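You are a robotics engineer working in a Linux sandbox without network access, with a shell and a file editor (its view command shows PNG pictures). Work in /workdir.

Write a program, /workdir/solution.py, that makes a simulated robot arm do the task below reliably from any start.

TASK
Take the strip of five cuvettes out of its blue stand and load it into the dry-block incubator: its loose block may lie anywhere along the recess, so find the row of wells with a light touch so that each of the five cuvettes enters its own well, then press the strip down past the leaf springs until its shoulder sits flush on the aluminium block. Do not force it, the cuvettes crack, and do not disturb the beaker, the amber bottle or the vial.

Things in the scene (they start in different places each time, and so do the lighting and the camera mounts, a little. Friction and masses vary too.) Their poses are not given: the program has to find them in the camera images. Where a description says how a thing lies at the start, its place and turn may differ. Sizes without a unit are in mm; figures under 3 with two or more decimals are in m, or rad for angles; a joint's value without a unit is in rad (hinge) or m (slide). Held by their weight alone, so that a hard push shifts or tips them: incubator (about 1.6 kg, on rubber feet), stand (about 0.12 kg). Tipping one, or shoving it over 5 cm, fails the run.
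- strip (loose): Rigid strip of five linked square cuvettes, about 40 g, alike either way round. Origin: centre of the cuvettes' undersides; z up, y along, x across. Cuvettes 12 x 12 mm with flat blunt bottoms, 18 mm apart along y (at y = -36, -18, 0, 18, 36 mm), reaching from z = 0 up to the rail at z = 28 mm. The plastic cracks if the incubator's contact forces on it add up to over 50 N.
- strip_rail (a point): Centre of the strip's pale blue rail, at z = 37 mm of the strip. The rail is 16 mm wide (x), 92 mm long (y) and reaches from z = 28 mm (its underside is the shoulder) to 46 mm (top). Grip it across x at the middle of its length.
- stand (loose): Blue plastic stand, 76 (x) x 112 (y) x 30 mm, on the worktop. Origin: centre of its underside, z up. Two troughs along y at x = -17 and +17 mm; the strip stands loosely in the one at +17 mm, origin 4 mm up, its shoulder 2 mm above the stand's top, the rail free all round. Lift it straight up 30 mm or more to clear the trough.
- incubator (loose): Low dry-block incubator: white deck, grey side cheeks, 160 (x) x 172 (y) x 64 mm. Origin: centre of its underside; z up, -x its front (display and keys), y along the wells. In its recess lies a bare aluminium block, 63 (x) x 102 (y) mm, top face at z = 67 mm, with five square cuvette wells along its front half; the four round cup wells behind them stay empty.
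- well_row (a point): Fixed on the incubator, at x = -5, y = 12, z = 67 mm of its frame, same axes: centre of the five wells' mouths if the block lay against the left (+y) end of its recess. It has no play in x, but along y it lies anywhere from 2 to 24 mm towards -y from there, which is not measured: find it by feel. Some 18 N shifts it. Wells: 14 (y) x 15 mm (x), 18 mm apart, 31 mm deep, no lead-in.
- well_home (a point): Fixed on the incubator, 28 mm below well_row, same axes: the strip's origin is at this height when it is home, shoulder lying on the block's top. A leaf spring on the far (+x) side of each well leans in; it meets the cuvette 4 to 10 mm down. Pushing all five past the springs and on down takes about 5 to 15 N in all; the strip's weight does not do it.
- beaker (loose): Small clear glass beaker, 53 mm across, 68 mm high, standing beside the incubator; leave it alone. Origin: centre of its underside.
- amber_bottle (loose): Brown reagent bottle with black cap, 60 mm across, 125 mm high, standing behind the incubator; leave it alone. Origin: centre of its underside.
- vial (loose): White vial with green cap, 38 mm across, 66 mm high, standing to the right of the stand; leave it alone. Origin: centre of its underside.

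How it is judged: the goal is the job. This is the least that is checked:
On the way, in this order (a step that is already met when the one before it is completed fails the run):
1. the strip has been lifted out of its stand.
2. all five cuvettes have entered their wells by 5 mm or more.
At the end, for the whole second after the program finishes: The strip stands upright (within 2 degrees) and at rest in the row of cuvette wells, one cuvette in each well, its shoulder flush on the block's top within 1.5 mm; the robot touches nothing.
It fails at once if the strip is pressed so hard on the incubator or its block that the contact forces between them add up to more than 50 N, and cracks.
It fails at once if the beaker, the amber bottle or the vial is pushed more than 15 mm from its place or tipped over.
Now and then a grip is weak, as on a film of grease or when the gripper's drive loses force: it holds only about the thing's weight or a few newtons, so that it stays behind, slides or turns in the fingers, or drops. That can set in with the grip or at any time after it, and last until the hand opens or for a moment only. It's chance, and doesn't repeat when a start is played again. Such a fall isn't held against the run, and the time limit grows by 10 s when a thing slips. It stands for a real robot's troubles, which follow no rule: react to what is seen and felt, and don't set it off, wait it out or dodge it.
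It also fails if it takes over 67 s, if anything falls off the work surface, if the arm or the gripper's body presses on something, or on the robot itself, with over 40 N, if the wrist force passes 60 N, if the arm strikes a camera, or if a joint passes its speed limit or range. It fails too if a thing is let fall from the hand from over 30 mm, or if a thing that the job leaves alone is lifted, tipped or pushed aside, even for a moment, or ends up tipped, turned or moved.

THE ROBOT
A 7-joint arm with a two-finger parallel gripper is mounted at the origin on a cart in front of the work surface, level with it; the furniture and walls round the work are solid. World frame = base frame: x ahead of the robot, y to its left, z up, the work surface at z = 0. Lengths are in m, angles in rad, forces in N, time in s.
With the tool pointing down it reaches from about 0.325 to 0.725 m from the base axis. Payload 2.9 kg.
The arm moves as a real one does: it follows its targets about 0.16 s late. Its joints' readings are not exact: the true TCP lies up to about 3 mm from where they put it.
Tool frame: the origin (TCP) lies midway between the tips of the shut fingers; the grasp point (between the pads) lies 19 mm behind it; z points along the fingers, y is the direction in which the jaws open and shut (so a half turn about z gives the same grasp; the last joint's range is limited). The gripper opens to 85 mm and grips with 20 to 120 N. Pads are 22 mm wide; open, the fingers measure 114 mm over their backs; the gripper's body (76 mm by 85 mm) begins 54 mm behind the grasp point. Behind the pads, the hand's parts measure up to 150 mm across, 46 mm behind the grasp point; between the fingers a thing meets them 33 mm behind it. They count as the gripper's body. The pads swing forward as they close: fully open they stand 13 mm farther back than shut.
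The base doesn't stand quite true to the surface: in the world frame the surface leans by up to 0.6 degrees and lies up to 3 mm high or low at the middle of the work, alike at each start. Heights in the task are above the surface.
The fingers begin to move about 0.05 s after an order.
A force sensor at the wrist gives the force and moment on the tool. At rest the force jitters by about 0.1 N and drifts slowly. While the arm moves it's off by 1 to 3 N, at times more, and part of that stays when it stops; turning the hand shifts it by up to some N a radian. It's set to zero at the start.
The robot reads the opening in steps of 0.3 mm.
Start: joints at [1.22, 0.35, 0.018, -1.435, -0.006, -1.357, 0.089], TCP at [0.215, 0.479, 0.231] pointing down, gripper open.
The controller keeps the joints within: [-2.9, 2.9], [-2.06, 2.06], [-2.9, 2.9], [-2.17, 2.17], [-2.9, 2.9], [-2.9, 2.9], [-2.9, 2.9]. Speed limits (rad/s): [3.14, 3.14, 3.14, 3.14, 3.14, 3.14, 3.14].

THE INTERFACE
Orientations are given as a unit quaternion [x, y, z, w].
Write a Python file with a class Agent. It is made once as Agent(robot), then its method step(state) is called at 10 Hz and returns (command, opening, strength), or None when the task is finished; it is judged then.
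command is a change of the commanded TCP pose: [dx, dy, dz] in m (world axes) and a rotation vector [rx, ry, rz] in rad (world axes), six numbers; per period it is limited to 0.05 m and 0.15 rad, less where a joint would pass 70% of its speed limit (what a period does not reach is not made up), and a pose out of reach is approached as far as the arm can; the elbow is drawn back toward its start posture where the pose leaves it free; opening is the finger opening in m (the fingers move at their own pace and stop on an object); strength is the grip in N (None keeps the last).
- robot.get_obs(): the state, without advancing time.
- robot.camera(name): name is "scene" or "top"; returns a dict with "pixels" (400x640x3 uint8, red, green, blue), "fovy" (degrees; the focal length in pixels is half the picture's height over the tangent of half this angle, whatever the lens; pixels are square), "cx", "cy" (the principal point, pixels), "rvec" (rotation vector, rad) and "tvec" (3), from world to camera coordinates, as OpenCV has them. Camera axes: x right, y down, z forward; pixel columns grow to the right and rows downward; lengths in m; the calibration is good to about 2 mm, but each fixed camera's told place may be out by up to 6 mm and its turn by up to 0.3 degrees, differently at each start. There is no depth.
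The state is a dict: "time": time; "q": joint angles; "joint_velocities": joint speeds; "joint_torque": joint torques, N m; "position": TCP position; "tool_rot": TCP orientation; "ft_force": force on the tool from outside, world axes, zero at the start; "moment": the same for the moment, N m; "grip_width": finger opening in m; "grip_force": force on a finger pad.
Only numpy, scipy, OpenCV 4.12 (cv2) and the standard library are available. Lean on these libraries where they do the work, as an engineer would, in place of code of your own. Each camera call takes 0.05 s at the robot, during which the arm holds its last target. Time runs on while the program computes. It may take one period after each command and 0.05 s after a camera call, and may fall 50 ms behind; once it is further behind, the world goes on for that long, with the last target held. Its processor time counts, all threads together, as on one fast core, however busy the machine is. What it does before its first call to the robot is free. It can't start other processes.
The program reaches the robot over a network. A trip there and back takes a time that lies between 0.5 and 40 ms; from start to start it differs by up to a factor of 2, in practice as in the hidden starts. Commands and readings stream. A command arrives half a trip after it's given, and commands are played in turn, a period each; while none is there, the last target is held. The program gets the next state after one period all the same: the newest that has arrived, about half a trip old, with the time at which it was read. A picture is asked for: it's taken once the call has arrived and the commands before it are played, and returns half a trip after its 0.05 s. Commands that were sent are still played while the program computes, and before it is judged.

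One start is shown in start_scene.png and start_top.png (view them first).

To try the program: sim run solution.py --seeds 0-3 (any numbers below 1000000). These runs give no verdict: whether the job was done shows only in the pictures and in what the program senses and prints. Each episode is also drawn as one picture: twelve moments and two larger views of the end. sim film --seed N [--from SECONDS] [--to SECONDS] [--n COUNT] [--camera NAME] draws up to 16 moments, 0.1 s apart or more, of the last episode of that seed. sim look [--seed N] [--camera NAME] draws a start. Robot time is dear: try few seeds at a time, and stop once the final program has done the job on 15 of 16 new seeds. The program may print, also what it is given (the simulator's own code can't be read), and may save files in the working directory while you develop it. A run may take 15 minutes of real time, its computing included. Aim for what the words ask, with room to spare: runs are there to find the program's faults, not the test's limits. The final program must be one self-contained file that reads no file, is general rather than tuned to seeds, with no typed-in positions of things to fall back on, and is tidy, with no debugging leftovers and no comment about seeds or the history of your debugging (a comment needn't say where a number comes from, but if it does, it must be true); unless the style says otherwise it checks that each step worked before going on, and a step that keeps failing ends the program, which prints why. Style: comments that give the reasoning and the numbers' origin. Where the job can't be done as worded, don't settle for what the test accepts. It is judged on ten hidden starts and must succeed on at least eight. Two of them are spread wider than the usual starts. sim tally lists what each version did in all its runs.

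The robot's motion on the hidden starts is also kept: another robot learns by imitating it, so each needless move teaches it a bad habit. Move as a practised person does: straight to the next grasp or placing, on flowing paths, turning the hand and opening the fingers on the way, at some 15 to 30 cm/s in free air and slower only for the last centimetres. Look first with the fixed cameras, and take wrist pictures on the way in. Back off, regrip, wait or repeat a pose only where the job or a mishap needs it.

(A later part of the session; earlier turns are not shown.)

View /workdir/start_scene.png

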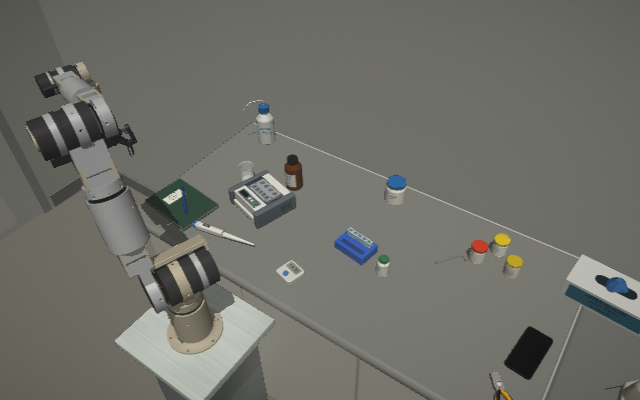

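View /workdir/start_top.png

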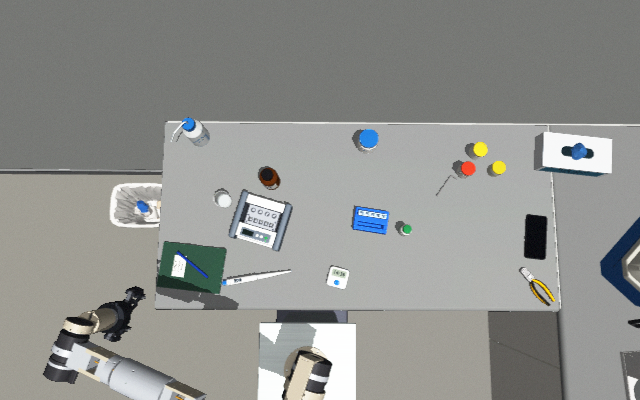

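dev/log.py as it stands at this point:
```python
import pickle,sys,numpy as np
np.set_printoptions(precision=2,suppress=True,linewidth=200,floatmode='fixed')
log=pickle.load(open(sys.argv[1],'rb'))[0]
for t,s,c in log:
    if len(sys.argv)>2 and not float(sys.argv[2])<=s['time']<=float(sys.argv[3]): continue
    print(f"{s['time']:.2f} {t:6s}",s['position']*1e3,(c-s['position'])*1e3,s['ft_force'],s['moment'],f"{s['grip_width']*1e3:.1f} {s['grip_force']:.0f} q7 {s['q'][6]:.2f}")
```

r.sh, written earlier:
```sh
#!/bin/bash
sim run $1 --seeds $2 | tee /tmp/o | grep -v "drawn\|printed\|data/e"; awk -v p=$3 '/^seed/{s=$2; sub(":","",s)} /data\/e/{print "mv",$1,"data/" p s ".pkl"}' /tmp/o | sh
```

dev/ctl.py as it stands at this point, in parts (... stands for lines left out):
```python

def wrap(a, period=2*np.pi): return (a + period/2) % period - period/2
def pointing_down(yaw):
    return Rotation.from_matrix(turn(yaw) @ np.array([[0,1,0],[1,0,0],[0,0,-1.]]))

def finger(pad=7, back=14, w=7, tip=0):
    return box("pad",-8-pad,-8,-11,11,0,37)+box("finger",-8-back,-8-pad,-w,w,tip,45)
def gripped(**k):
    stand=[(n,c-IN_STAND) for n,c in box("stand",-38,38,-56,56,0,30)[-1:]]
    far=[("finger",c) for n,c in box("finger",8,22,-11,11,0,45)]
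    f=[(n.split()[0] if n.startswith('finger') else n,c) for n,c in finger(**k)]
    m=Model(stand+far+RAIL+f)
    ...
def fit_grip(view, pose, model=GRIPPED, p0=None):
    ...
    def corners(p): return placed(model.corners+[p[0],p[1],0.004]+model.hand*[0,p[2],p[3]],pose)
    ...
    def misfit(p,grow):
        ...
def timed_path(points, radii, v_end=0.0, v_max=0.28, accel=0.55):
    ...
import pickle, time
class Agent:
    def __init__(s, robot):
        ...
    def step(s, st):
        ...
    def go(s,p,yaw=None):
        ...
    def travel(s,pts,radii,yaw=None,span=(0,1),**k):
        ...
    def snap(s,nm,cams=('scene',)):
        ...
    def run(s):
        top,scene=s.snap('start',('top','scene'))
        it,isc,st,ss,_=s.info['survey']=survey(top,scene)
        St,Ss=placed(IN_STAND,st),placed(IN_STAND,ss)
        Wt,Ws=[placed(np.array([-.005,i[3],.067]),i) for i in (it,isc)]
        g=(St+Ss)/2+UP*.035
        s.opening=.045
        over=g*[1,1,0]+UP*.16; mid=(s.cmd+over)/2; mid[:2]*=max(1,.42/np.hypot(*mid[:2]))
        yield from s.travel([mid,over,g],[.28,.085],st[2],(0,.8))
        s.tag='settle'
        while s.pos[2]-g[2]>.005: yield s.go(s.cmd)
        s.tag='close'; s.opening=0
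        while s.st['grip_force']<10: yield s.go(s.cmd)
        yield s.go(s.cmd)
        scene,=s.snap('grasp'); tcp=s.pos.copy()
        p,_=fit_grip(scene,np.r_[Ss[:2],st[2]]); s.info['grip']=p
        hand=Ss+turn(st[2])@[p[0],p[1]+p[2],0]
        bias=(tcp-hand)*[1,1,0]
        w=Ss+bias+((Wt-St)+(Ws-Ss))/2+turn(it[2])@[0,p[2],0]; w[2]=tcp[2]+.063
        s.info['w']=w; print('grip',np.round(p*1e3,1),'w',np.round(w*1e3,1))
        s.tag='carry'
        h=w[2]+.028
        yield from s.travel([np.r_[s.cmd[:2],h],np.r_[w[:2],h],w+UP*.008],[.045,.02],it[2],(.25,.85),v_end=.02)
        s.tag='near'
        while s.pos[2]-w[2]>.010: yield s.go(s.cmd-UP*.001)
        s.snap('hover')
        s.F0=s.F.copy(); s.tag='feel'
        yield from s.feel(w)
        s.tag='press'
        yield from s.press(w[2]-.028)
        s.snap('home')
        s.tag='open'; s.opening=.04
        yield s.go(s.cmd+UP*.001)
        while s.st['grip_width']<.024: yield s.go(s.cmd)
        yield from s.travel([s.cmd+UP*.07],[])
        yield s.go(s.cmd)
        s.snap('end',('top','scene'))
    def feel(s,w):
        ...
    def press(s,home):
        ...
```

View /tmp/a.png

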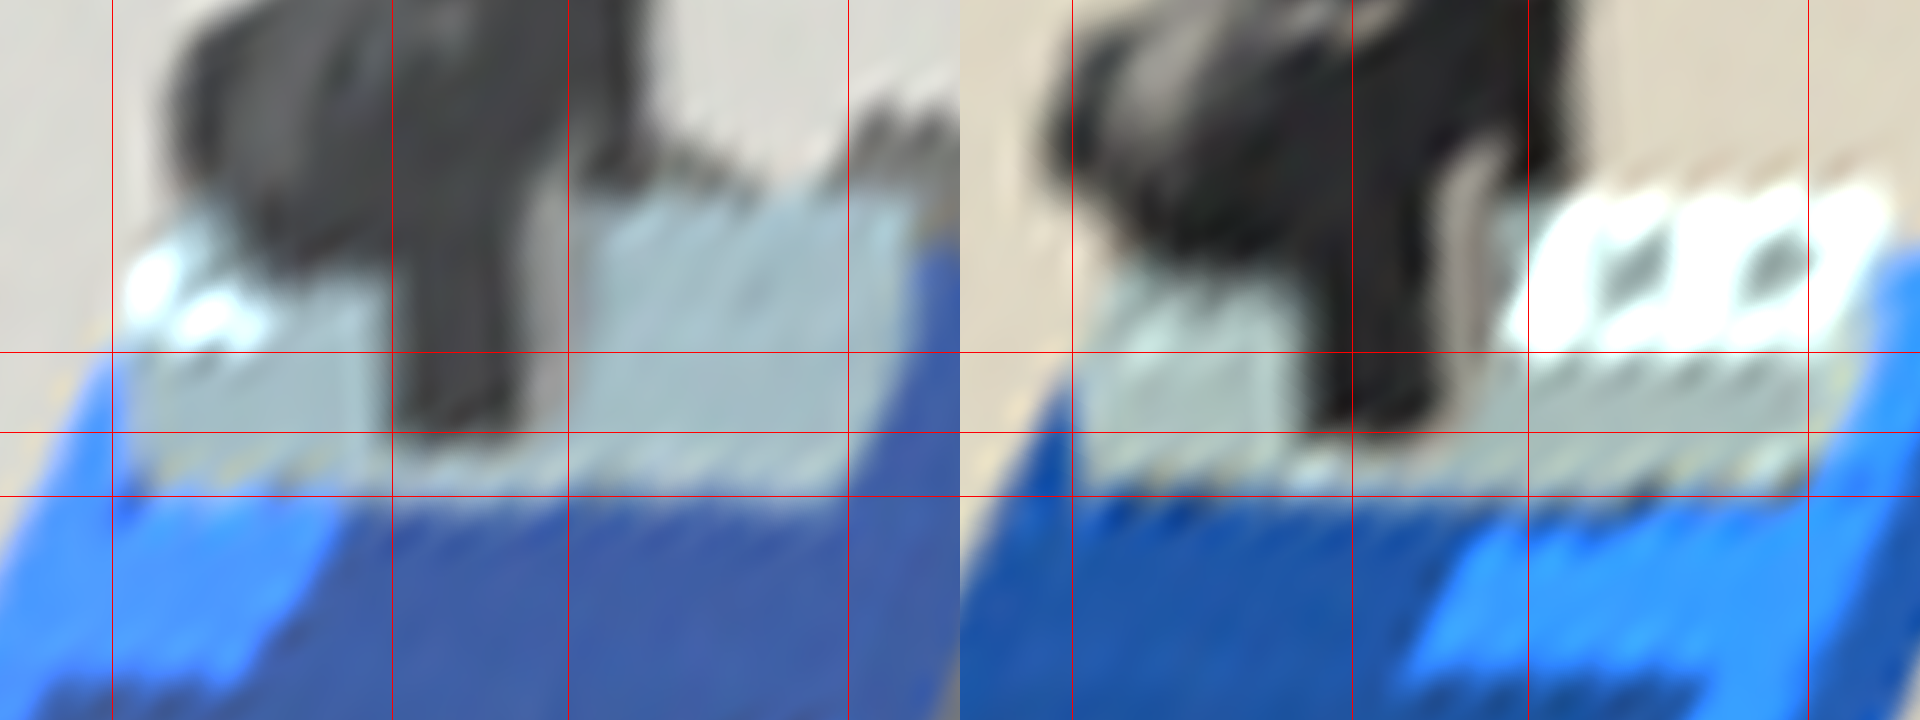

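```bash
cd /workdir; python3 - <<'E'
s=open('dev/ctl.py').read()
s=s.replace('''def finger(pad=7, back=14, w=7, tip=0):
    return box("pad",-8-pad,-8,-11,11,0,37)+box("finger",-8-back,-8-pad,-w,w,tip,45)''','''def finger(pad=7, w=8.5):
    return box("pad",-8-pad,-8,-w,w,0,37)''')
s=s.replace("g=(St+Ss)/2+UP*.035","g=(St+Ss)/2+UP*.033")
open('dev/ctl.py','w').write(s)
E
cat dev/base.py dev/ctl.py > dev/exp.py; dev/r.sh dev/exp.py 0-3 a;  python3 dev/log.py data/a0.pkl 3 30
```

```text
seed 0: ran (35.91 s, 0.12 s of it while the program computed)
  peaks (forces smoothed over 0.04 s; joint_speed as a share of its limit): {'wrist_N': 14.4, 'joint_speed': 0.29}
    grip [-1.2 -0.5 -0.3 38. ] w [611.1 109.6 100.1]
    home [-4.5 -0.4 -0.1] slide 2.7 True
seed 1: ran (12.85 s, 0.12 s of it while the program computed)
  peaks (forces smoothed over 0.04 s; joint_speed as a share of its limit): {'wrist_N': 16.29, 'joint_speed': 0.27}
    grip [-0.7 -0.1  6.6 35.3] w [498.1 113.  100.4]
    home [-1.  -0.4 -0.3] slide 2.1 False
seed 2: ran (26.59 s, 0.13 s of it while the program computed)
  peaks (forces smoothed over 0.04 s; joint_speed as a share of its limit): {'wrist_N': 14.27, 'joint_speed': 0.27}
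    grip [-1.2 -0.5 12.3 24.5] w [585.8  44.8 100.4]
    home [-4.2 -0.4 -0.1] slide 2.3 True
seed 3: ran (12.3 s, 0.13 s of it while the program computed)
  peaks (forces smoothed over 0.04 s; joint_speed as a share of its limit): {'wrist_N': 14.56, 'joint_speed': 0.31}
    grip [-1.2 -0.7 -2.5 37.3] w [ 5.882e+02 -2.000e-01  1.004e+02]
    home [-1.3 -0.6 -0.5] slide 2.1 False
4 run
3.05        [523.33 -94.77 175.89] [ 23.78 -39.59  -6.78] [-0.29 -0.57  0.57] [ 0.01 -0.01 -0.00] 45.1 0 q7 -1.74
3.15        [ 536.44 -118.61  173.58] [ 23.46 -39.36  -7.13] [-0.07  0.19 -0.41] [-0.01  0.00  0.01] 45.1 0 q7 -1.79
3.25        [ 549.39 -141.59  170.80] [ 21.46 -36.59  -9.88] [-0.04 -0.19  0.42] [ 0.01 -0.00 -0.00] 45.1 0 q7 -1.83
3.35        [ 560.88 -164.12  166.43] [ 18.89 -30.53 -14.81] [-0.39 -0.98  0.34] [-0.02 -0.00  0.01] 45.1 0 q7 -1.87
3.45        [ 569.84 -186.69  159.39] [ 16.82 -20.70 -20.55] [-0.93 -1.58  1.01] [-0.12  0.02 -0.02] 45.1 0 q7 -1.89
3.55        [ 577.53 -201.19  148.95] [ 14.13 -15.43 -26.66] [-0.22 -0.20 -0.45] [0.03 0.01 0.02] 45.1 0 q7 -1.91
3.65        [ 583.58 -213.31  135.01] [ 11.17  -9.02 -32.73] [-0.75 -0.26 -0.16] [-0.01  0.03 -0.00] 45.1 0 q7 -1.93
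3.75        [ 588.97 -220.94  117.16] [  6.98  -3.61 -37.54] [-0.63 -0.11 -0.42] [-0.01  0.03 -0.00] 45.1 0 q7 -1.93
3.85        [ 595.09 -225.43   98.82] [  0.89   0.81 -37.85] [ 0.72 -0.38  0.66] [-0.02 -0.02 -0.00] 45.1 0 q7 -1.94
3.95        [ 596.60 -227.41   79.35] [ -0.62   2.80 -31.68] [-0.31  0.34 -0.78] [-0.01  0.00 -0.00] 45.1 0 q7 -1.94
4.05        [ 596.99 -227.92   63.13] [ -1.00   3.31 -23.38] [-0.11  0.05 -0.33] [-0.00  0.01 -0.01] 45.1 0 q7 -1.94
4.15        [ 596.69 -227.27   50.70] [ -0.70   2.65 -13.70] [-0.17 -0.15 -0.75] [ 0.01  0.02 -0.00] 45.1 0 q7 -1.93
4.25 settle [ 596.44 -226.15   43.18] [-0.45  1.54 -6.18] [-0.02 -0.21 -0.18] [ 0.01 -0.00  0.00] 45.1 0 q7 -1.93
4.35 settle [ 596.34 -225.49   39.90] [-0.35  0.87 -2.90] [-0.33 -0.11 -0.68] [ 0.00  0.02 -0.00] 45.1 0 q7 -1.93
4.45 close  [ 596.34 -225.10   38.60] [-0.35  0.48 -1.60] [-0.25  0.22 -0.47] [0.00 0.01 0.01] 41.6 0 q7 -1.92
4.55 close  [ 596.14 -224.80   37.60] [-0.15  0.18 -0.60] [-0.17  0.25 -0.21] [0.02 0.00 0.02] 26.7 0 q7 -1.92
4.65 close  [ 596.16 -224.77   37.36] [-0.17  0.16 -0.36] [0.02 0.08 0.83] [ 0.00 -0.03  0.01] 14.3 61 q7 -1.92
4.75 close  [ 596.21 -224.81   37.13] [-0.22  0.19 -0.13] [-0.54  0.61  8.02] [ 0.13 -0.03  0.00] 14.3 62 q7 -1.91
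4.92 carry  [ 596.27 -224.78   37.10] [-0.28  0.16  2.70] [-1.02  1.04 12.44] [ 0.18  0.12 -0.01] 14.3 63 q7 -1.91
5.02 carry  [ 596.31 -224.80   37.19] [-0.32  0.19 10.70] [-1.22 -0.01  5.68] [ 0.00  0.15 -0.00] 14.3 62 q7 -1.91
5.12 carry  [ 595.09 -224.49   38.75] [ 0.90 -0.13 22.71] [-0.92 -0.17 -1.75] [-0.02  0.01 -0.01] 14.3 61 q7 -1.91
5.22 carry  [ 592.26 -223.24   47.85] [ 3.73 -1.37 32.60] [-0.10 -0.17 -1.38] [ 0.02 -0.01  0.00] 14.3 61 q7 -1.90
5.32 carry  [ 593.28 -223.82   64.98] [ 2.78  0.92 33.96] [ 0.15 -0.15 -1.37] [ 0.00 -0.02 -0.00] 14.3 61 q7 -1.90
5.42 carry  [ 594.10 -223.20   83.11] [ 2.23  6.14 29.33] [-0.60  0.16 -0.96] [-0.03 -0.00  0.00] 14.3 61 q7 -1.90
5.52 carry  [ 594.06 -220.81   98.80] [ 2.70 13.41 22.77] [-0.87 -0.97  0.45] [-0.04  0.01  0.00] 14.3 61 q7 -1.89
5.62 carry  [ 594.74 -214.65  111.82] [ 2.66 21.36 15.07] [-0.71 -0.15  0.18] [-0.03  0.00  0.00] 14.3 61 q7 -1.87
5.72 carry  [ 596.76 -202.95  121.21] [ 1.51 28.94  6.93] [-0.20 -1.11  0.08] [-0.03  0.03 -0.01] 14.3 61 q7 -1.84
5.82 carry  [ 600.39 -187.31  127.94] [-1.00 38.09  0.19] [ 0.14 -1.13  0.44] [-0.05 -0.03  0.01] 14.3 61 q7 -1.80
5.92 carry  [ 600.75 -165.20  129.55] [-0.11 43.78 -1.41] [ 0.24 -0.91  0.22] [-0.03 -0.00  0.01] 14.3 61 q7 -1.74
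6.02 carry  [ 602.12 -139.16  130.02] [-0.22 45.53 -1.88] [-0.34  0.15  0.06] [-0.00  0.01 -0.00] 14.3 61 q7 -1.67
6.12 carry  [ 603.62 -111.93  130.33] [-0.47 46.11 -2.20] [-0.48  0.27 -0.31] [-0.00  0.00  0.00] 14.3 61 q7 -1.60
6.22 carry  [604.86 -84.58 130.45] [-0.46 46.56 -2.31] [-0.44 -1.43  0.08] [ 0.01  0.01 -0.01] 14.3 61 q7 -1.52
6.32 carry  [606.12 -56.87 130.53] [-0.47 46.65 -2.40] [-1.16 -0.64  0.37] [ 0.00  0.01 -0.00] 14.3 61 q7 -1.44
6.42 carry  [607.33 -29.11 130.56] [-0.42 46.70 -2.42] [-1.37  0.44 -1.00] [ 0.02  0.02 -0.00] 14.3 61 q7 -1.36
6.52 carry  [608.02  -1.97 130.54] [ 0.13 47.08 -2.41] [-1.07 -0.63 -0.98] [ 0.01 -0.02  0.00] 14.3 61 q7 -1.28
6.62 carry  [607.63  24.60 130.57] [ 1.58 43.89 -2.44] [-0.60  0.28 -0.85] [ 0.00  0.03 -0.02] 14.3 61 q7 -1.21
6.72 carry  [608.65  51.12 132.80] [ 1.36 35.31 -4.67] [ 0.62 -0.45  0.74] [-0.02 -0.01 -0.00] 14.3 61 q7 -1.15
6.82 carry  [608.96  76.28 133.26] [ 1.61 22.54 -6.57] [ 0.17 -0.23 -0.50] [-0.01 -0.01 -0.00] 14.3 61 q7 -1.10
6.92 carry  [609.32  93.43 132.38] [  1.58  12.72 -11.09] [-0.69  0.45  0.43] [ 0.01 -0.01  0.01] 14.3 61 q7 -1.06
7.02 carry  [608.83 102.94 128.24] [  2.21   6.34 -15.37] [-0.58  0.52 -0.06] [ 0.04  0.01 -0.01] 14.3 61 q7 -1.04
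7.12 carry  [610.45 107.86 121.67] [  0.61   1.76 -13.54] [-0.35  0.85 -0.15] [0.03 0.02 0.00] 14.3 61 q7 -1.03
7.22 near   [613.06 109.75 116.11] [-2.00 -0.13 -8.98] [ 0.07  0.74 -0.53] [ 0.02 -0.03 -0.01] 14.3 61 q7 -1.03
7.32 near   [612.62 109.91 111.40] [-1.56 -0.29 -5.27] [ 0.06  0.09 -0.60] [-0.00  0.00 -0.01] 14.3 61 q7 -1.03
7.42 near   [612.05 109.93 108.73] [-0.99 -0.32 -3.60] [-0.37  0.09 -0.44] [-0.00  0.00 -0.00] 14.3 61 q7 -1.02
7.59 feel   [611.44 109.58 106.23] [-1.07 -0.19 -2.10] [ 0.15  0.25 -0.45] [ 0.01 -0.01  0.00] 14.3 61 q7 -1.02
7.69 feel   [611.02 109.13 105.19] [-0.22  0.51 -2.06] [ 0.05  0.42 -0.42] [-0.01 -0.01 -0.01] 14.3 61 q7 -1.02
7.79 feel   [611.09 108.77 104.40] [ 0.00  1.18 -2.27] [ 0.25  0.48 -0.33] [0.01 0.01 0.01] 14.3 61 q7 -1.02
7.89 feel   [611.20 108.38 103.17] [-0.15  1.82 -2.03] [ 0.24  0.38 -0.22] [-0.00 -0.01 -0.00] 14.3 61 q7 -1.02
7.99 feel   [611.37 107.91 102.14] [-0.40  2.57 -1.61] [-0.23 -0.01 -0.41] [ 0.02 -0.00 -0.00] 14.3 61 q7 -1.02
8.09 feel   [611.43 107.37 101.34] [-0.59  3.44 -1.40] [ 0.07 -0.12 -0.19] [-0.02 -0.02 -0.01] 14.3 61 q7 -1.02
8.19 feel   [611.19 108.79 100.67] [-0.39  2.40 -1.33] [-0.05  0.42 -0.21] [ 0.01 -0.02 -0.00] 14.3 61 q7 -1.02
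8.29 feel   [611.13 109.17 100.06] [-0.15  1.02 -1.32] [-0.05  0.11 -0.30] [ 0.00  0.02 -0.01] 14.3 61 q7 -1.02
8.39 feel   [611.06 109.47  99.45] [-0.04  0.46 -1.31] [-0.24 -0.18 -0.04] [ 0.00 -0.01 -0.01] 14.3 61 q7 -1.02
8.49 feel   [610.97 109.98  99.01] [ 0.09 -0.26 -1.47] [-0.19 -0.11  0.79] [-0.02  0.02  0.00] 14.3 62 q7 -1.02
8.59 feel   [610.96 110.07  98.94] [ 0.16 -0.70 -2.01] [-0.19 -0.44  3.39] [-0.12  0.01 -0.01] 14.3 62 q7 -1.02
8.69 slide  [610.97 110.04  98.90] [-0.05  0.43 -1.98] [-0.37 -0.08  6.31] [-0.03  0.02 -0.01] 14.3 62 q7 -1.02
8.79 slide  [610.96 110.09  98.86] [-0.26  1.58 -1.72] [-0.69 -0.72  7.93] [-0.14  0.10 -0.02] 14.3 62 q7 -1.02
8.89 slide  [610.98 110.10  98.86] [-0.48  2.70 -1.37] [-1.25 -1.48  8.90] [-0.27  0.18 -0.00] 14.3 62 q7 -1.01
8.99 slide  [611.05 110.25  98.85] [-0.68  3.21 -0.93] [-0.97 -1.68  9.08] [-0.28  0.13 -0.00] 14.3 62 q7 -1.01
9.09 slide  [611.15 110.47  98.85] [-0.83  2.89 -0.49] [-1.06 -1.80  8.68] [-0.29  0.10 -0.00] 14.3 62 q7 -1.01
9.19 slide  [611.25 110.76  98.83] [-1.00  2.44 -0.06] [-0.76 -1.93  8.45] [-0.28  0.06 -0.01] 14.3 62 q7 -1.01
9.29 slide  [611.31 111.02  98.84] [-1.13  1.97  0.32] [-0.54 -1.80  8.33] [-0.27  0.05 -0.01] 14.3 62 q7 -1.01
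9.39 slide  [611.37 111.25  98.83] [-1.23  1.57  0.71] [-0.73 -1.54  8.58] [-0.26  0.05 -0.00] 14.3 62 q7 -1.01
9.49 slide  [611.39 111.27  98.82] [-1.30  1.39  1.13] [-1.42 -1.67  9.30] [-0.23  0.21 -0.02] 14.3 63 q7 -1.01
9.59 slide  [611.42 111.26  98.80] [-1.13  0.21  1.61] [-1.35 -1.34  9.58] [-0.19  0.21 -0.01] 14.3 63 q7 -1.01
9.69 slide  [611.44 111.25  98.80] [-0.97 -0.95  2.08] [-0.62 -0.76 10.52] [-0.11  0.06  0.00] 14.3 63 q7 -1.01
9.79 slide  [611.45 111.23  98.81] [-0.78 -2.10  2.64] [-0.33  0.42 11.90] [ 0.10 -0.01  0.00] 14.3 63 q7 -1.01
9.89 slide  [611.46 111.21  98.78] [-0.59 -3.23  3.33] [-0.32  0.13 12.64] [ 0.04 -0.04 -0.01] 14.3 63 q7 -1.01
9.99 slide  [611.46 111.24  98.79] [-0.38 -4.41  4.05] [-0.30  0.44 11.03] [ 0.09 -0.01 -0.04] 14.3 63 q7 -1.01
10.09 slide  [611.49 111.20  98.83] [-0.20 -5.26  4.61] [-0.25  0.42  9.46] [ 0.07 -0.02 -0.05] 14.3 63 q7 -1.01
10.19 slide  [611.43 111.13  98.85] [ 0.05 -5.88  5.06] [0.69 0.80 7.79] [ 0.10 -0.19 -0.01] 14.3 62 q7 -1.01
10.29 slide  [611.29 111.12  98.89] [ 0.26 -5.97  5.35] [1.09 0.37 6.60] [ 0.11 -0.29 -0.02] 14.3 62 q7 -1.01
10.39 slide  [611.02 111.06  98.87] [ 0.63 -5.91  5.63] [1.02 0.65 5.82] [ 0.13 -0.27  0.00] 14.3 62 q7 -1.02
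10.49 slide  [610.83 110.98  98.88] [ 1.01 -5.83  5.80] [0.97 0.54 5.62] [ 0.13 -0.28 -0.01] 14.3 62 q7 -1.02
10.59 slide  [610.67 110.97  98.86] [ 1.30 -5.82  5.97] [1.06 0.73 5.87] [ 0.12 -0.27  0.01] 14.3 62 q7 -1.02
10.69 slide  [610.56 110.94  98.88] [ 1.52 -5.78  6.14] [1.09 0.68 5.99] [ 0.13 -0.29 -0.00] 14.3 62 q7 -1.02
10.79 slide  [610.46 110.85  98.86] [ 1.70 -5.69  6.36] [0.88 0.58 5.85] [ 0.12 -0.28 -0.01] 14.3 62 q7 -1.02
10.89 slide  [610.34 110.85  98.89] [ 1.89 -5.70  6.51] [1.00 0.64 5.86] [ 0.14 -0.27 -0.01] 14.3 62 q7 -1.02
10.99 slide  [610.24 110.81  98.88] [ 2.07 -5.65  6.71] [0.91 0.79 5.38] [ 0.14 -0.25  0.01] 14.3 62 q7 -1.02
11.09 slide  [610.12 110.76  98.91] [ 2.26 -5.60  6.82] [0.94 0.69 5.28] [ 0.15 -0.25 -0.01] 14.3 62 q7 -1.02
11.19 slide  [610.01 110.77  98.89] [ 2.45 -5.61  6.98] [0.80 0.71 5.09] [ 0.15 -0.25  0.01] 14.3 62 q7 -1.01
11.29 slide  [609.90 110.68  98.92] [ 2.64 -5.52  7.08] [0.91 0.54 4.57] [ 0.16 -0.26 -0.00] 14.3 62 q7 -1.01
11.39 slide  [608.70 109.83  99.15] [ 3.93 -4.68  6.92] [-0.40  0.28 -0.43] [0.02 0.01 0.01] 14.3 61 q7 -1.01
11.49 slide  [609.85 107.85 101.16] [ 3.62 -2.57  4.59] [-0.32  0.31 -1.03] [0.00 0.01 0.01] 14.3 61 q7 -1.01
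11.59 slide  [611.66 105.71 103.23] [1.00 0.97 2.16] [-0.13  0.43 -0.12] [ 0.03 -0.02  0.01] 14.3 61 q7 -1.01
11.69 slide  [612.50 103.44 104.28] [-1.12  4.73  0.82] [-0.31 -0.17 -0.11] [ 0.01 -0.01  0.00] 14.3 61 q7 -1.01
11.79 slide  [613.08 101.32 105.45] [-2.28  7.84 -0.65] [ 0.07 -1.11 -0.54] [-0.08 -0.00 -0.00] 14.3 61 q7 -1.01
11.89 slide  [612.82 104.18 106.40] [-2.42  4.98 -1.92] [ 0.16 -0.19 -0.67] [0.02 0.02 0.01] 14.3 61 q7 -1.01
11.99 slide  [612.77 106.66 106.77] [-2.19  2.50 -2.64] [ 0.26  0.25 -0.28] [ 0.02 -0.01 -0.00] 14.3 61 q7 -1.01
12.09 slide  [611.80 108.09 105.81] [-1.19 -0.59 -1.98] [ 0.14  0.26 -0.49] [-0.00  0.00 -0.01] 14.3 61 q7 -1.01
12.19 slide  [611.19 108.47 105.07] [ 0.10 -1.97 -1.57] [-0.10  0.12 -0.61] [ 0.02 -0.00 -0.01] 14.3 61 q7 -1.01
12.29 slide  [611.20 108.20 104.85] [ 0.52 -1.97 -1.68] [-0.22  0.24 -0.49] [0.01 0.01 0.00] 14.3 61 q7 -1.01
12.39 slide  [611.40 108.01 104.84] [ 0.32 -1.58 -1.99] [-0.22  0.41 -0.37] [0.02 0.00 0.00] 14.3 61 q7 -1.01
12.49 slide  [611.65 107.79 104.84] [-0.07 -1.23 -2.31] [-0.12  0.41 -0.25] [-0.00  0.00  0.00] 14.3 61 q7 -1.01
12.59 slide  [612.03 107.29 104.88] [-0.63 -0.58 -2.65] [-0.06  0.42 -0.14] [ 0.01 -0.00 -0.01] 14.3 61 q7 -1.01
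12.69 slide  [611.63 107.10 104.27] [-0.50 -0.03 -2.33] [-0.22  0.16 -0.47] [0.01 0.02 0.01] 14.3 61 q7 -1.01
12.79 slide  [611.49 107.14 103.96] [-0.08  0.06 -2.34] [-0.05  0.45 -0.44] [ 0.02  0.01 -0.01] 14.3 61 q7 -1.01
12.89 slide  [611.58 107.30 103.88] [-0.07 -0.14 -2.59] [-0.03  0.22 -0.33] [-0.00  0.00  0.00] 14.3 61 q7 -1.01
12.99 slide  [611.73 107.30 103.84] [-0.29 -0.25 -2.86] [ 0.01  0.06 -0.21] [0.02 0.00 0.00] 14.3 61 q7 -1.01
13.09 slide  [611.78 107.04 103.22] [-0.44  0.01 -2.54] [ 0.15  0.33 -0.27] [0.00 0.01 0.00] 14.3 61 q7 -1.01
13.19 slide  [611.52 107.04 102.19] [-0.22  0.20 -1.82] [ 0.03  0.30 -0.21] [ 0.01  0.00 -0.01] 14.3 61 q7 -1.01
13.29 slide  [611.40 107.12 101.44] [ 0.08  0.12 -1.36] [-0.14  0.02 -0.46] [0.00 0.01 0.00] 14.3 61 q7 -1.01
13.39 slide  [611.40 107.22 100.83] [ 0.16 -0.04 -1.08] [-0.11  0.02 -0.25] [0.01 0.01 0.00] 14.3 61 q7 -1.01
13.49 slide  [611.41 107.39 100.34] [ 0.16 -0.28 -0.89] [-0.56  0.22 -0.32] [ 0.01  0.03 -0.00] 14.3 61 q7 -1.01
13.59 slide  [611.46 107.31  99.98] [ 0.10 -0.31 -0.84] [-0.42  0.58 -0.50] [ 0.04  0.02 -0.01] 14.3 61 q7 -1.01
13.69 slide  [611.55 106.84  99.65] [-0.02  0.21 -0.84] [-0.18  0.13 -0.24] [0.01 0.00 0.00] 14.3 61 q7 -1.01
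13.79 slide  [611.52 106.75  99.35] [-0.05  0.62 -0.84] [-0.29 -0.07 -0.34] [0.01 0.01 0.01] 14.3 61 q7 -1.01
13.89 slide  [611.50 106.81  99.01] [-0.01  0.62 -0.81] [-0.18  0.21 -0.38] [0.00 0.02 0.00] 14.3 61 q7 -1.01
13.99 slide  [611.60 107.07  98.98] [-0.10  0.32 -1.10] [-0.45 -0.02  1.56] [-0.06  0.02  0.01] 14.3 62 q7 -1.01
14.09 slide  [611.58 107.09  98.97] [-0.15  0.13 -1.24] [-0.43 -0.12  2.77] [-0.07 -0.00 -0.00] 14.3 62 q7 -1.01
14.19 slide  [611.57 107.10  98.91] [ 1.02 -0.23 -1.25] [-0.52  0.20  4.67] [ 0.01  0.03 -0.03] 14.3 62 q7 -1.01
14.29 slide  [611.58 107.07  98.83] [ 2.16 -0.55 -1.08] [-0.71  0.94  9.98] [ 0.10  0.07 -0.03] 14.3 63 q7 -1.01
14.39 slide  [611.60 107.06  98.78] [ 3.27 -0.85 -0.51] [-1.58  0.08 13.83] [-0.01  0.24 -0.07] 14.3 63 q7 -1.01
14.49 slide  [612.10 107.02  98.79] [ 2.98 -0.87  0.30] [-3.10  0.11 13.40] [ 0.02  0.57 -0.02] 14.3 63 q7 -1.01
14.59 slide  [612.41 107.00  98.84] [ 2.32 -0.82  1.04] [-2.84  0.24 11.14] [ 0.06  0.54 -0.00] 14.3 63 q7 -1.01
14.69 slide  [612.39 107.01  98.88] [1.91 0.36 1.60] [-1.73 -0.09  8.73] [0.00 0.28 0.00] 14.3 63 q7 -1.01
14.79 slide  [612.36 106.98  98.89] [1.75 1.55 2.01] [-0.88  0.06  7.55] [0.04 0.09 0.00] 14.3 62 q7 -1.01
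14.89 slide  [612.38 106.96  98.92] [1.54 2.76 2.29] [-0.29  0.07  6.59] [ 0.04 -0.06  0.00] 14.3 62 q7 -1.01
14.99 slide  [612.35 106.99  98.92] [1.34 3.92 2.54] [-0.12  0.11  5.95] [ 0.03 -0.03  0.01] 14.3 62 q7 -1.01
15.09 slide  [612.32 107.03  98.90] [1.19 4.94 2.75] [-0.17 -0.75  5.05] [-0.15 -0.08 -0.00] 14.3 62 q7 -1.01
15.19 slide  [612.02 107.61  98.93] [1.30 5.05 2.84] [-0.10 -0.63  3.60] [-0.08 -0.04 -0.00] 14.3 62 q7 -1.00
15.29 slide  [611.71 109.72  99.09] [1.60 3.62 2.69] [-0.17  0.13 -0.07] [-0.00 -0.00  0.01] 14.3 61 q7 -1.00
15.39 slide  [611.93 111.74  99.68] [1.61 0.75 1.81] [-0.13 -0.16 -0.30] [-0.00  0.00 -0.00] 14.3 61 q7 -1.00
15.49 slide  [612.39 112.58 100.16] [ 0.99 -1.51  1.02] [-0.34  0.09 -0.33] [0.01 0.01 0.00] 14.3 61 q7 -1.00
< truncated lines 142-153 >
....50 -0.24  2.38] [-0.11 -0.00 -0.01] 14.3 62 q7 -1.00
16.79 slide  [612.54 112.73  98.88] [-0.41  1.73 -0.61] [-0.21 -0.75  3.95] [-0.17 -0.05  0.00] 14.3 62 q7 -1.00
16.89 slide  [612.45 113.07  98.87] [-0.13  0.83 -0.56] [ 0.03 -0.90  4.37] [-0.19 -0.05 -0.01] 14.3 62 q7 -1.00
16.99 slide  [612.41 113.24  98.90] [-1.20  0.21 -0.52] [ 0.30 -0.92  4.26] [-0.18 -0.07  0.01] 14.3 62 q7 -1.00
17.09 slide  [612.20 113.47  98.87] [-2.13 -0.36 -0.44] [ 0.40 -0.83  4.48] [-0.21 -0.11 -0.03] 14.3 62 q7 -1.00
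17.19 slide  [611.39 113.81  98.88] [-2.34 -1.06 -0.38] [ 0.84 -0.07  3.99] [-0.07 -0.20 -0.01] 14.3 62 q7 -1.00
17.29 slide  [610.10 113.88  98.90] [-1.66 -1.59 -0.36] [0.65 0.22 3.93] [ 0.00 -0.19  0.00] 14.3 62 q7 -1.00
17.39 slide  [609.09 113.61  98.86] [-0.92 -1.58 -0.29] [0.74 0.41 4.02] [ 0.06 -0.15  0.00] 14.3 62 q7 -1.00
17.49 slide  [608.47 113.30  98.88] [-0.43 -1.22 -0.28] [0.57 0.34 3.84] [ 0.08 -0.16  0.01] 14.3 62 q7 -1.00
17.59 slide  [608.16 113.18  98.92] [ 0.31 -0.88 -0.29] [0.51 0.43 3.69] [ 0.06 -0.16 -0.00] 14.3 62 q7 -1.00
17.69 slide  [608.13 113.17  98.89] [ 0.77 -1.96 -0.25] [0.48 0.36 3.73] [ 0.09 -0.15  0.02] 14.3 62 q7 -1.00
17.79 slide  [608.15 113.17  98.91] [ 0.98 -3.13 -0.26] [0.41 0.36 3.71] [ 0.08 -0.14  0.01] 14.3 62 q7 -1.00
17.89 slide  [608.14 113.17  98.90] [ 1.19 -4.30 -0.24] [0.40 0.48 3.81] [ 0.07 -0.14 -0.00] 14.3 62 q7 -1.00
17.99 slide  [608.13 113.20  98.90] [ 1.41 -5.25 -0.21] [0.47 0.46 3.83] [ 0.07 -0.16  0.01] 14.3 62 q7 -1.00
18.09 slide  [608.10 113.16  98.89] [ 1.66 -5.90 -0.18] [-0.11  0.24  4.04] [ 0.07 -0.07  0.00] 14.3 62 q7 -1.00
18.19 slide  [608.42 111.32  98.87] [ 1.58 -4.75 -0.12] [-0.55  0.45  4.22] [ 0.17  0.01 -0.01] 14.3 62 q7 -1.00
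18.29 slide  [608.80 108.82  98.80] [ 1.19 -2.93  0.00] [0.31 0.47 1.61] [ 0.11 -0.02  0.01] 14.3 62 q7 -1.00
18.39 slide  [608.78 106.44  98.72] [ 1.15 -0.38 -0.08] [-0.55  2.38  0.59] [ 0.59  0.16 -0.03] 14.3 61 q7 -1.01
18.49 slide  [608.68 106.73  98.61] [ 1.26  0.99 -0.20] [-0.21  0.76  0.11] [ 0.07  0.08 -0.03] 14.3 61 q7 -1.01
18.59 slide  [608.67 106.77  98.57] [ 1.34  0.75 -0.44] [-0.52  0.76 -0.26] [ 0.08  0.07 -0.02] 14.3 61 q7 -1.01
18.69 slide  [608.95 106.55  99.11] [ 1.06  0.95 -1.28] [-0.20  0.38 -0.33] [ 0.00  0.01 -0.00] 14.3 61 q7 -1.01
18.79 slide  [609.35 106.03  99.33] [ 0.47  1.62 -1.81] [-0.11  0.19 -0.24] [ 0.00 -0.01  0.01] 14.3 61 q7 -1.01
18.89 slide  [609.46 105.37  99.30] [ 0.08  2.64 -2.09] [ 0.05  0.10 -0.30] [-0.00 -0.00  0.01] 14.3 61 q7 -1.01
18.99 slide  [609.56 104.63  98.99] [-0.09  3.84 -2.09] [-0.41  0.17  2.08] [0.11 0.04 0.02] 14.3 62 q7 -1.01
19.09 slide  [609.76 104.42  98.97] [-0.15  3.40 -2.19] [-0.57 -0.14  3.83] [-0.01  0.11  0.01] 14.3 62 q7 -1.00
19.19 slide  [610.03 104.39  98.93] [-0.35  2.41 -2.12] [-1.54  0.20  6.53] [-0.01  0.30  0.00] 14.3 62 q7 -1.00
19.29 slide  [610.03 104.41  98.90] [-0.55  2.41 -1.85] [-1.70 -0.10  6.51] [-0.04  0.32  0.01] 14.3 62 q7 -1.00
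19.39 slide  [610.03 104.41  98.91] [-0.55  2.39 -1.62] [-1.53  0.17  6.58] [-0.03  0.30 -0.01] 14.3 62 q7 -1.00
19.49 slide  [610.05 104.37  98.91] [-0.57  2.43 -1.39] [-1.37 -0.03  6.45] [-0.03  0.29 -0.04] 14.3 62 q7 -1.00
19.59 slide  [610.07 104.41  98.91] [-0.60  2.41 -1.16] [-1.41  0.08  6.43] [-0.03  0.26 -0.04] 14.3 62 q7 -1.00
19.69 slide  [610.05 104.38  98.92] [-0.60  2.42 -0.93] [-1.31  0.07  6.47] [-0.03  0.28 -0.02] 14.3 62 q7 -1.00
19.79 slide  [610.04 104.42  98.93] [-0.58  2.41 -0.71] [-1.44  0.18  6.50] [-0.04  0.27 -0.03] 14.3 62 q7 -1.00
19.89 slide  [610.05 104.37  98.92] [-0.57  2.42 -0.46] [-1.37  0.13  6.53] [-0.03  0.27 -0.02] 14.3 62 q7 -1.00
19.99 slide  [610.06 104.41  98.92] [-0.59  2.42 -0.23] [-1.28  0.12  6.46] [-0.02  0.27 -0.03] 14.3 62 q7 -1.00
20.09 slide  [610.05 104.39  98.90] [-0.59  2.41  0.03] [-1.37  0.11  6.47] [-0.04  0.26 -0.00] 14.3 62 q7 -1.00
20.19 slide  [610.05 104.43  98.90] [-0.58  2.39  0.26] [-1.29  0.09  6.49] [-0.03  0.27 -0.02] 14.3 62 q7 -1.00
20.29 slide  [610.05 104.41  98.90] [-0.58  2.38  0.49] [-1.34  0.07  6.45] [-0.02  0.27 -0.02] 14.3 62 q7 -1.00
20.39 slide  [610.06 104.39  98.93] [-0.59  2.42  0.70] [-1.35  0.06  6.56] [-0.03  0.29 -0.02] 14.3 62 q7 -1.00
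20.49 slide  [610.06 104.39  98.93] [-0.60  2.43  0.94] [-1.44  0.10  6.39] [-0.04  0.28 -0.03] 14.3 62 q7 -1.00
20.59 slide  [610.07 104.40  98.92] [-0.61  2.42  1.17] [-1.00  0.11  6.40] [-0.03  0.25 -0.01] 14.3 62 q7 -1.00
20.69 slide  [610.03 104.39  98.92] [-0.58  2.42  1.40] [-0.43  0.23  4.13] [-0.01  0.12 -0.02] 14.3 62 q7 -1.00
20.79 slide  [610.04 104.40  99.01] [-0.56  2.42  1.36] [0.20 0.23 2.86] [ 0.01 -0.06 -0.02] 14.3 62 q7 -1.01
20.89 slide  [609.89 104.60  98.96] [-0.41  2.21  1.35] [ 0.27 -0.51  2.38] [-0.10 -0.09  0.01] 14.3 62 q7 -1.01
20.99 slide  [609.53 105.22  98.97] [0.05 1.45 1.24] [ 0.02 -0.39  2.40] [-0.12 -0.06  0.01] 14.3 62 q7 -1.01
21.09 slide  [609.36 105.60  98.98] [0.47 0.64 1.14] [ 0.13 -0.22  1.87] [-0.05 -0.02 -0.01] 14.3 62 q7 -1.01
21.19 slide  [609.33 105.70  99.01] [ 1.68 -0.27  0.98] [-0.01  0.01  0.47] [-0.02 -0.01 -0.00] 14.3 62 q7 -1.01
21.29 slide  [609.75 105.90  99.50] [ 1.28 -0.53  0.24] [-0.09  0.58 -0.40] [0.02 0.01 0.00] 14.3 61 q7 -1.01
21.39 slide  [610.34 106.00 100.02] [ 0.40 -0.78 -0.60] [-0.20  0.40 -0.12] [ 0.01  0.00 -0.00] 14.3 61 q7 -1.01
21.49 slide  [610.42 105.96 100.02] [-0.09 -0.80 -0.89] [-0.11  0.25 -0.32] [-0.01 -0.00  0.02] 14.3 61 q7 -1.01
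21.59 slide  [610.37 106.21  99.99] [-0.10 -1.02 -1.17] [-0.04  0.33 -0.51] [ 0.00 -0.00 -0.01] 14.3 61 q7 -1.01
21.69 slide  [610.37 106.24  99.99] [-0.06 -1.23 -1.50] [-0.17  0.50 -0.40] [ 0.01  0.00 -0.01] 14.3 61 q7 -1.01
21.79 slide  [610.58 105.84  99.98] [-0.27 -0.86 -1.80] [-0.15  0.66 -0.39] [ 0.03  0.01 -0.00] 14.3 61 q7 -1.01
21.89 slide  [611.21 105.58 100.01] [-1.04 -0.31 -2.15] [-0.09  0.25 -0.41] [ 0.00 -0.00 -0.01] 14.3 61 q7 -1.01
21.99 slide  [611.64 105.55 100.03] [-1.92 -0.10 -2.48] [-0.03  0.34  0.02] [ 0.02  0.01 -0.01] 14.3 61 q7 -1.01
22.09 slide  [610.96 105.45  99.07] [-1.54  0.03 -1.81] [-0.16  0.21 -0.23] [0.03 0.00 0.01] 14.3 61 q7 -1.01
22.19 slide  [610.83 105.42  98.96] [-0.93  0.12 -1.99] [-0.29  0.70  4.59] [ 0.06  0.03 -0.02] 14.3 62 q7 -1.01
22.29 slide  [610.81 105.46  98.90] [ 0.24 -0.43 -1.86] [-0.36  0.58  5.73] [ 0.04  0.02 -0.01] 14.3 62 q7 -1.01
22.39 slide  [610.80 105.48  98.91] [ 1.33 -1.01 -1.69] [-0.39  0.64  5.79] [ 0.05  0.03 -0.02] 14.3 62 q7 -1.01
22.49 slide  [610.84 105.41  98.94] [ 1.91 -1.27 -1.55] [-0.34  0.73  5.76] [ 0.06  0.04 -0.02] 14.3 62 q7 -1.01
22.59 slide  [610.84 105.43  98.94] [ 1.88 -1.24 -1.37] [-0.37  0.60  4.64] [ 0.02  0.06 -0.03] 14.3 62 q7 -1.01
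22.69 slide  [611.08 105.32  98.95] [ 1.43  0.03 -1.29] [-1.04  0.39  3.73] [0.01 0.18 0.00] 14.3 62 q7 -1.01
22.79 slide  [611.63 105.30  98.95] [ 0.50  1.30 -1.28] [-1.14  0.13  4.90] [-0.04  0.24  0.00] 14.3 62 q7 -1.01
22.89 slide  [612.02 105.27  98.92] [-0.49  2.52 -1.14] [-1.28  0.56  6.01] [0.01 0.27 0.00] 14.3 62 q7 -1.01
22.99 slide  [612.01 105.28  98.92] [-0.96  3.70 -0.94] [-1.40  0.30  5.75] [-0.03  0.26 -0.00] 14.3 62 q7 -1.01
23.09 slide  [612.03 105.24  98.94] [-1.18  4.90 -0.79] [-1.34  0.35  5.80] [0.00 0.27 0.01] 14.3 62 q7 -1.01
23.19 slide  [612.08 105.41  98.92] [-1.46  5.42 -0.59] [-0.57 -0.72  4.57] [-0.18  0.03 -0.01] 14.3 62 q7 -1.01
23.29 slide  [611.92 106.38  98.93] [-1.55  5.13 -0.52] [-0.15 -0.52  4.33] [-0.19 -0.04 -0.01] 14.3 62 q7 -1.00
23.39 slide  [611.59 108.13  98.92] [-1.31  4.07 -0.44] [-0.21 -0.57  4.08] [-0.18 -0.03 -0.00] 14.3 62 q7 -1.00
23.49 slide  [611.20 109.81  98.88] [-0.90  3.02 -0.36] [ 0.04 -0.07  4.25] [-0.17 -0.05 -0.00] 14.3 62 q7 -1.00
23.59 slide  [610.74 111.40  98.89] [-0.37  1.43 -0.32] [ 0.40 -0.79  4.44] [-0.20 -0.05 -0.01] 14.3 62 q7 -1.00
23.69 slide  [610.49 112.15  98.87] [-0.01  0.74 -0.22] [-0.32 -1.07  4.35] [-0.18 -0.06 -0.00] 14.3 62 q7 -1.00
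23.79 slide  [610.36 112.47  98.90] [ 0.08  1.06 -0.19] [ 0.11 -0.91  4.27] [-0.18 -0.07 -0.01] 14.3 62 q7 -1.00
23.89 slide  [610.17 112.84  98.89] [ 0.15  1.63 -0.12] [ 0.09 -0.99  4.15] [-0.18 -0.06  0.01] 14.3 62 q7 -1.00
23.99 slide  [609.93 113.55  98.89] [ 0.31  1.84 -0.07] [-0.12 -0.95  4.23] [-0.18 -0.06 -0.01] 14.3 62 q7 -0.99
24.09 slide  [609.68 114.39  98.85] [0.67 0.84 0.01] [ 0.02 -0.88  4.18] [-0.17 -0.05 -0.01] 14.3 62 q7 -0.99
24.19 slide  [609.71 115.06  98.93] [ 0.82 -0.42 -0.01] [-0.08 -0.45  2.10] [-0.10 -0.01 -0.00] 14.3 62 q7 -0.99
24.29 slide  [609.75 115.19  98.90] [ 1.92 -0.81 -0.10] [-0.47 -0.38  2.00] [-0.04  0.12 -0.00] 14.3 62 q7 -0.99
24.39 slide  [610.54 115.38  98.92] [ 2.28 -0.87 -0.24] [-0.54 -0.17  1.94] [-0.04  0.09 -0.00] 14.3 62 q7 -0.99
24.49 slide  [611.54 115.92  98.91] [ 1.90 -1.34 -0.37] [-0.55 -0.39  2.15] [-0.08  0.08 -0.00] 14.3 62 q7 -0.99
24.59 slide  [612.34 116.33  98.90] [ 1.57 -1.92 -0.47] [-0.71  0.28  3.21] [-0.03  0.14  0.00] 14.3 62 q7 -0.99
24.69 slide  [613.12 116.19  98.92] [ 1.40 -1.85 -0.51] [-1.11  0.71  3.34] [0.03 0.15 0.01] 14.3 62 q7 -0.99
24.79 slide  [613.81 115.94  98.89] [ 1.00 -1.36 -0.50] [-1.24  0.64  3.74] [0.06 0.17 0.00] 14.3 62 q7 -0.99
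24.89 slide  [614.25 115.70  98.87] [ 0.08 -0.95 -0.46] [-1.05  0.87  4.06] [ 0.06  0.16 -0.01] 14.3 62 q7 -0.99
24.99 slide  [614.33 115.67  98.91] [-0.10 -1.91 -0.46] [-1.06  0.43  4.11] [-0.01  0.14 -0.01] 14.3 62 q7 -0.99
25.09 slide  [614.33 115.71  98.87] [ 0.06 -3.11 -0.38] [-1.00  0.68  3.99] [ 0.02  0.15 -0.01] 14.3 62 q7 -0.99
25.19 slide  [614.32 115.67  98.90] [ 0.28 -4.27 -0.37] [-1.00  0.78  4.09] [ 0.06  0.15 -0.02] 14.3 62 q7 -0.99
25.29 slide  [614.32 115.68  98.88] [ 0.49 -5.20 -0.32] [-0.85  0.69  4.15] [ 0.05  0.13 -0.03] 14.3 62 q7 -0.99
25.39 slide  [614.39 115.63  98.87] [ 0.63 -5.83 -0.26] [-0.80  1.70  4.05] [ 0.17  0.09 -0.00] 14.3 62 q7 -1.00
25.49 slide  [614.98 113.25  98.91] [ 0.20 -4.14 -0.26] [0.08 1.16 3.77] [ 0.14  0.01 -0.01] 14.3 62 q7 -1.00
25.59 slide  [615.36 111.42  98.89] [-0.39 -2.98 -0.22] [0.02 0.90 3.56] [0.13 0.00 0.00] 14.3 62 q7 -1.00
25.69 slide  [615.60 110.20  98.90] [-0.68 -1.65 -0.23] [-0.41  0.99  3.79] [ 0.15  0.00 -0.01] 14.3 62 q7 -1.00
25.79 slide  [615.75 109.57  98.91] [-0.78 -1.34 -0.22] [-0.23  1.09  3.78] [0.13 0.02 0.01] 14.3 62 q7 -1.00
25.89 slide  [615.80 109.22  98.92] [-0.73 -1.71 -0.21] [-0.25  1.23  3.81] [ 0.14  0.02 -0.00] 14.3 62 q7 -1.00
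25.99 slide  [615.92 108.74  98.94] [-0.68 -2.16 -0.21] [-0.33  1.04  3.94] [ 0.14  0.02 -0.01] 14.3 62 q7 -1.01
26.09 slide  [616.07 108.26  98.88] [-0.70 -2.51 -0.12] [-0.35  1.66  6.64] [ 0.25  0.04 -0.01] 14.3 62 q7 -1.01
26.19 slide  [616.35 107.53  98.84] [-0.87 -2.62  0.16] [-0.52  1.61  6.40] [ 0.24  0.04 -0.01] 14.3 62 q7 -1.01
26.29 slide  [616.62 106.84  98.86] [-1.13 -2.59  0.38] [-0.37  1.71  6.26] [0.23 0.04 0.00] 14.3 62 q7 -1.01
26.39 slide  [616.89 106.14  98.88] [-1.53 -1.75  0.57] [-0.28  1.41  6.49] [ 0.21  0.05 -0.01] 14.3 62 q7 -1.01
26.49 slide  [616.97 105.96  98.90] [-1.80 -1.07  0.79] [-0.38  1.55  6.45] [ 0.22  0.06 -0.00] 14.3 62 q7 -1.01
26.59 slide  [616.95 105.92  98.87] [-3.01 -1.12  1.05] [-0.55  1.48  7.73] [0.21 0.06 0.01] 14.3 62 q7 -1.01
26.69 slide  [616.64 105.76  98.85] [-3.86 -1.15  1.41] [0.95 1.93 8.56] [ 0.22 -0.26  0.01] 14.3 63 q7 -1.01
26.79 slide  [615.42 104.79  98.87] [-3.59 -0.27  1.78] [0.80 1.32 7.67] [ 0.20 -0.27  0.01] 14.3 62 q7 -1.01
26.89 slide  [614.13 104.10  98.90] [-2.61  0.89  2.09] [0.82 1.29 6.65] [ 0.19 -0.26  0.00] 14.3 62 q7 -1.01
26.99 slide  [613.30 103.69  98.92] [-2.05  1.57  2.30] [0.66 1.03 5.84] [ 0.20 -0.25  0.01] 14.3 62 q7 -1.01
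27.09 slide  [612.75 103.47  98.93] [-2.10  1.86  2.48] [1.05 0.95 5.13] [ 0.17 -0.23  0.01] 14.3 62 q7 -1.01
27.19 slide  [612.11 103.17  98.91] [-2.24  2.11  2.62] [0.68 0.98 4.97] [ 0.17 -0.22 -0.00] 14.3 62 q7 -1.01
27.29 slide  [610.85 102.69  99.01] [-1.70  2.59  2.64] [0.72 0.52 2.07] [ 0.11 -0.14 -0.02] 14.3 62 q7 -1.01
27.39 slide  [609.39 102.43  99.16] [-0.53  2.98  2.37] [ 0.03  0.28 -0.30] [ 0.03 -0.01 -0.00] 14.3 61 q7 -1.01
27.49 slide  [608.80 102.40  99.78] [1.08 3.19 1.44] [-0.02  0.41 -0.10] [ 0.01  0.01 -0.02] 14.3 61 q7 -1.01
27.59 slide  [608.75 102.87 100.09] [1.54 2.74 0.84] [-0.06  0.54 -0.16] [ 0.01 -0.00 -0.01] 14.3 61 q7 -1.01
27.69 slide  [608.68 103.04 100.05] [1.65 2.24 0.58] [-0.03  0.31 -0.41] [ 0.01 -0.01  0.00] 14.3 61 q7 -1.01
27.79 slide  [608.88 103.17 100.03] [1.50 1.99 0.29] [ 0.00  0.35 -0.28] [ 0.01 -0.02 -0.02] 14.3 61 q7 -1.01
27.89 slide  [609.08 103.16 100.05] [ 1.16  1.91 -0.04] [-0.17  0.22 -0.24] [ 0.01  0.01 -0.00] 14.3 61 q7 -1.01
27.99 slide  [609.32 103.06 100.02] [ 0.78  2.02 -0.31] [-0.30  0.25 -0.28] [ 0.01  0.02 -0.00] 14.3 61 q7 -1.01
28.09 slide  [609.62 102.83 100.03] [ 0.31  2.31 -0.63] [-0.12  0.30 -0.35] [ 0.02  0.00 -0.01] 14.3 61 q7 -1.01
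28.19 slide  [609.75 103.67 100.01] [-0.03  1.63 -0.92] [-0.33  0.18 -0.33] [ 0.02  0.01 -0.01] 14.3 61 q7 -1.01
28.29 slide  [609.89 104.59  99.99] [-0.25  0.12 -1.21] [-0.32  0.34 -0.28] [ 0.03  0.00 -0.00] 14.3 61 q7 -1.01
28.39 slide  [610.13 104.94  99.98] [-0.60 -0.86 -1.51] [-0.12  0.24 -0.32] [-0.01 -0.00 -0.01] 14.3 61 q7 -1.01
28.49 slide  [610.37 104.95 100.00] [-1.00 -1.12 -1.84] [-0.10  0.11 -0.43] [ 0.02  0.01 -0.00] 14.3 61 q7 -1.01
28.59 slide  [610.67 104.80 100.00] [-1.47 -0.98 -2.16] [-0.04  0.08 -0.49] [ 0.02 -0.01  0.01] 14.3 61 q7 -1.01
28.69 slide  [610.97 104.80 100.01] [-1.98 -0.87 -2.49] [ 0.04  0.25 -0.33] [ 0.01 -0.00  0.01] 14.3 61 q7 -1.01
28.79 slide  [610.37 104.57  99.27] [-1.59 -0.64 -2.06] [-0.12  0.24 -0.38] [ 0.01 -0.00 -0.01] 14.3 61 q7 -1.01
28.89 slide  [610.06 104.49  98.94] [-0.86 -0.40 -2.05] [-0.18  0.70  3.22] [ 0.03  0.02 -0.00] 14.3 62 q7 -1.01
28.99 slide  [610.05 104.46  98.92] [-1.81 -0.52 -2.06] [-0.27  0.78  5.53] [ 0.06  0.04 -0.02] 14.3 62 q7 -1.01
29.09 slide  [610.02 104.47  98.84] [-2.94 -0.72 -1.82] [-0.35  1.09 10.13] [ 0.12  0.04 -0.02] 14.3 63 q7 -1.01
29.19 slide  [609.91 104.48  98.85] [-3.31 -0.83 -1.30] [1.23 0.89 9.35] [ 0.08 -0.33 -0.02] 14.3 63 q7 -1.01
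29.29 slide  [609.32 104.40  98.87] [-2.65 -0.76 -0.85] [1.43 0.76 8.11] [ 0.06 -0.38  0.01] 14.3 62 q7 -1.01
29.39 slide  [608.93 104.39  98.86] [-2.06  0.48 -0.49] [1.23 0.93 6.97] [ 0.07 -0.32  0.02] 14.3 62 q7 -1.01
29.49 slide  [608.95 104.38  98.91] [-2.01  1.67 -0.26] [1.32 0.74 7.03] [ 0.03 -0.33 -0.00] 14.3 62 q7 -1.01
29.59 slide  [608.93 104.40  98.87] [-2.21  2.83  0.05] [1.26 0.43 6.95] [-0.01 -0.35  0.01] 14.3 62 q7 -1.01
29.69 slide  [608.82 104.55  98.91] [-2.31  3.83  0.28] [ 0.48 -1.18  6.67] [-0.28 -0.14 -0.01] 14.3 62 q7 -1.01
29.79 slide  [608.54 105.14  98.88] [-2.16  4.29  0.57] [ 0.17 -0.67  6.30] [-0.25 -0.12  0.01] 14.3 62 q7 -1.01
29.89 slide  [608.07 106.05  98.82] [-1.70  4.07  0.85] [ 0.16 -0.78  5.65] [-0.22 -0.07 -0.00] 14.3 62 q7 -1.01
29.99 slide  [607.23 107.75  98.30] [-0.74  2.99  1.53] [-0.23  1.15 -0.86] [ 0.05  0.01 -0.01] 14.3 61 q7 -1.00
```

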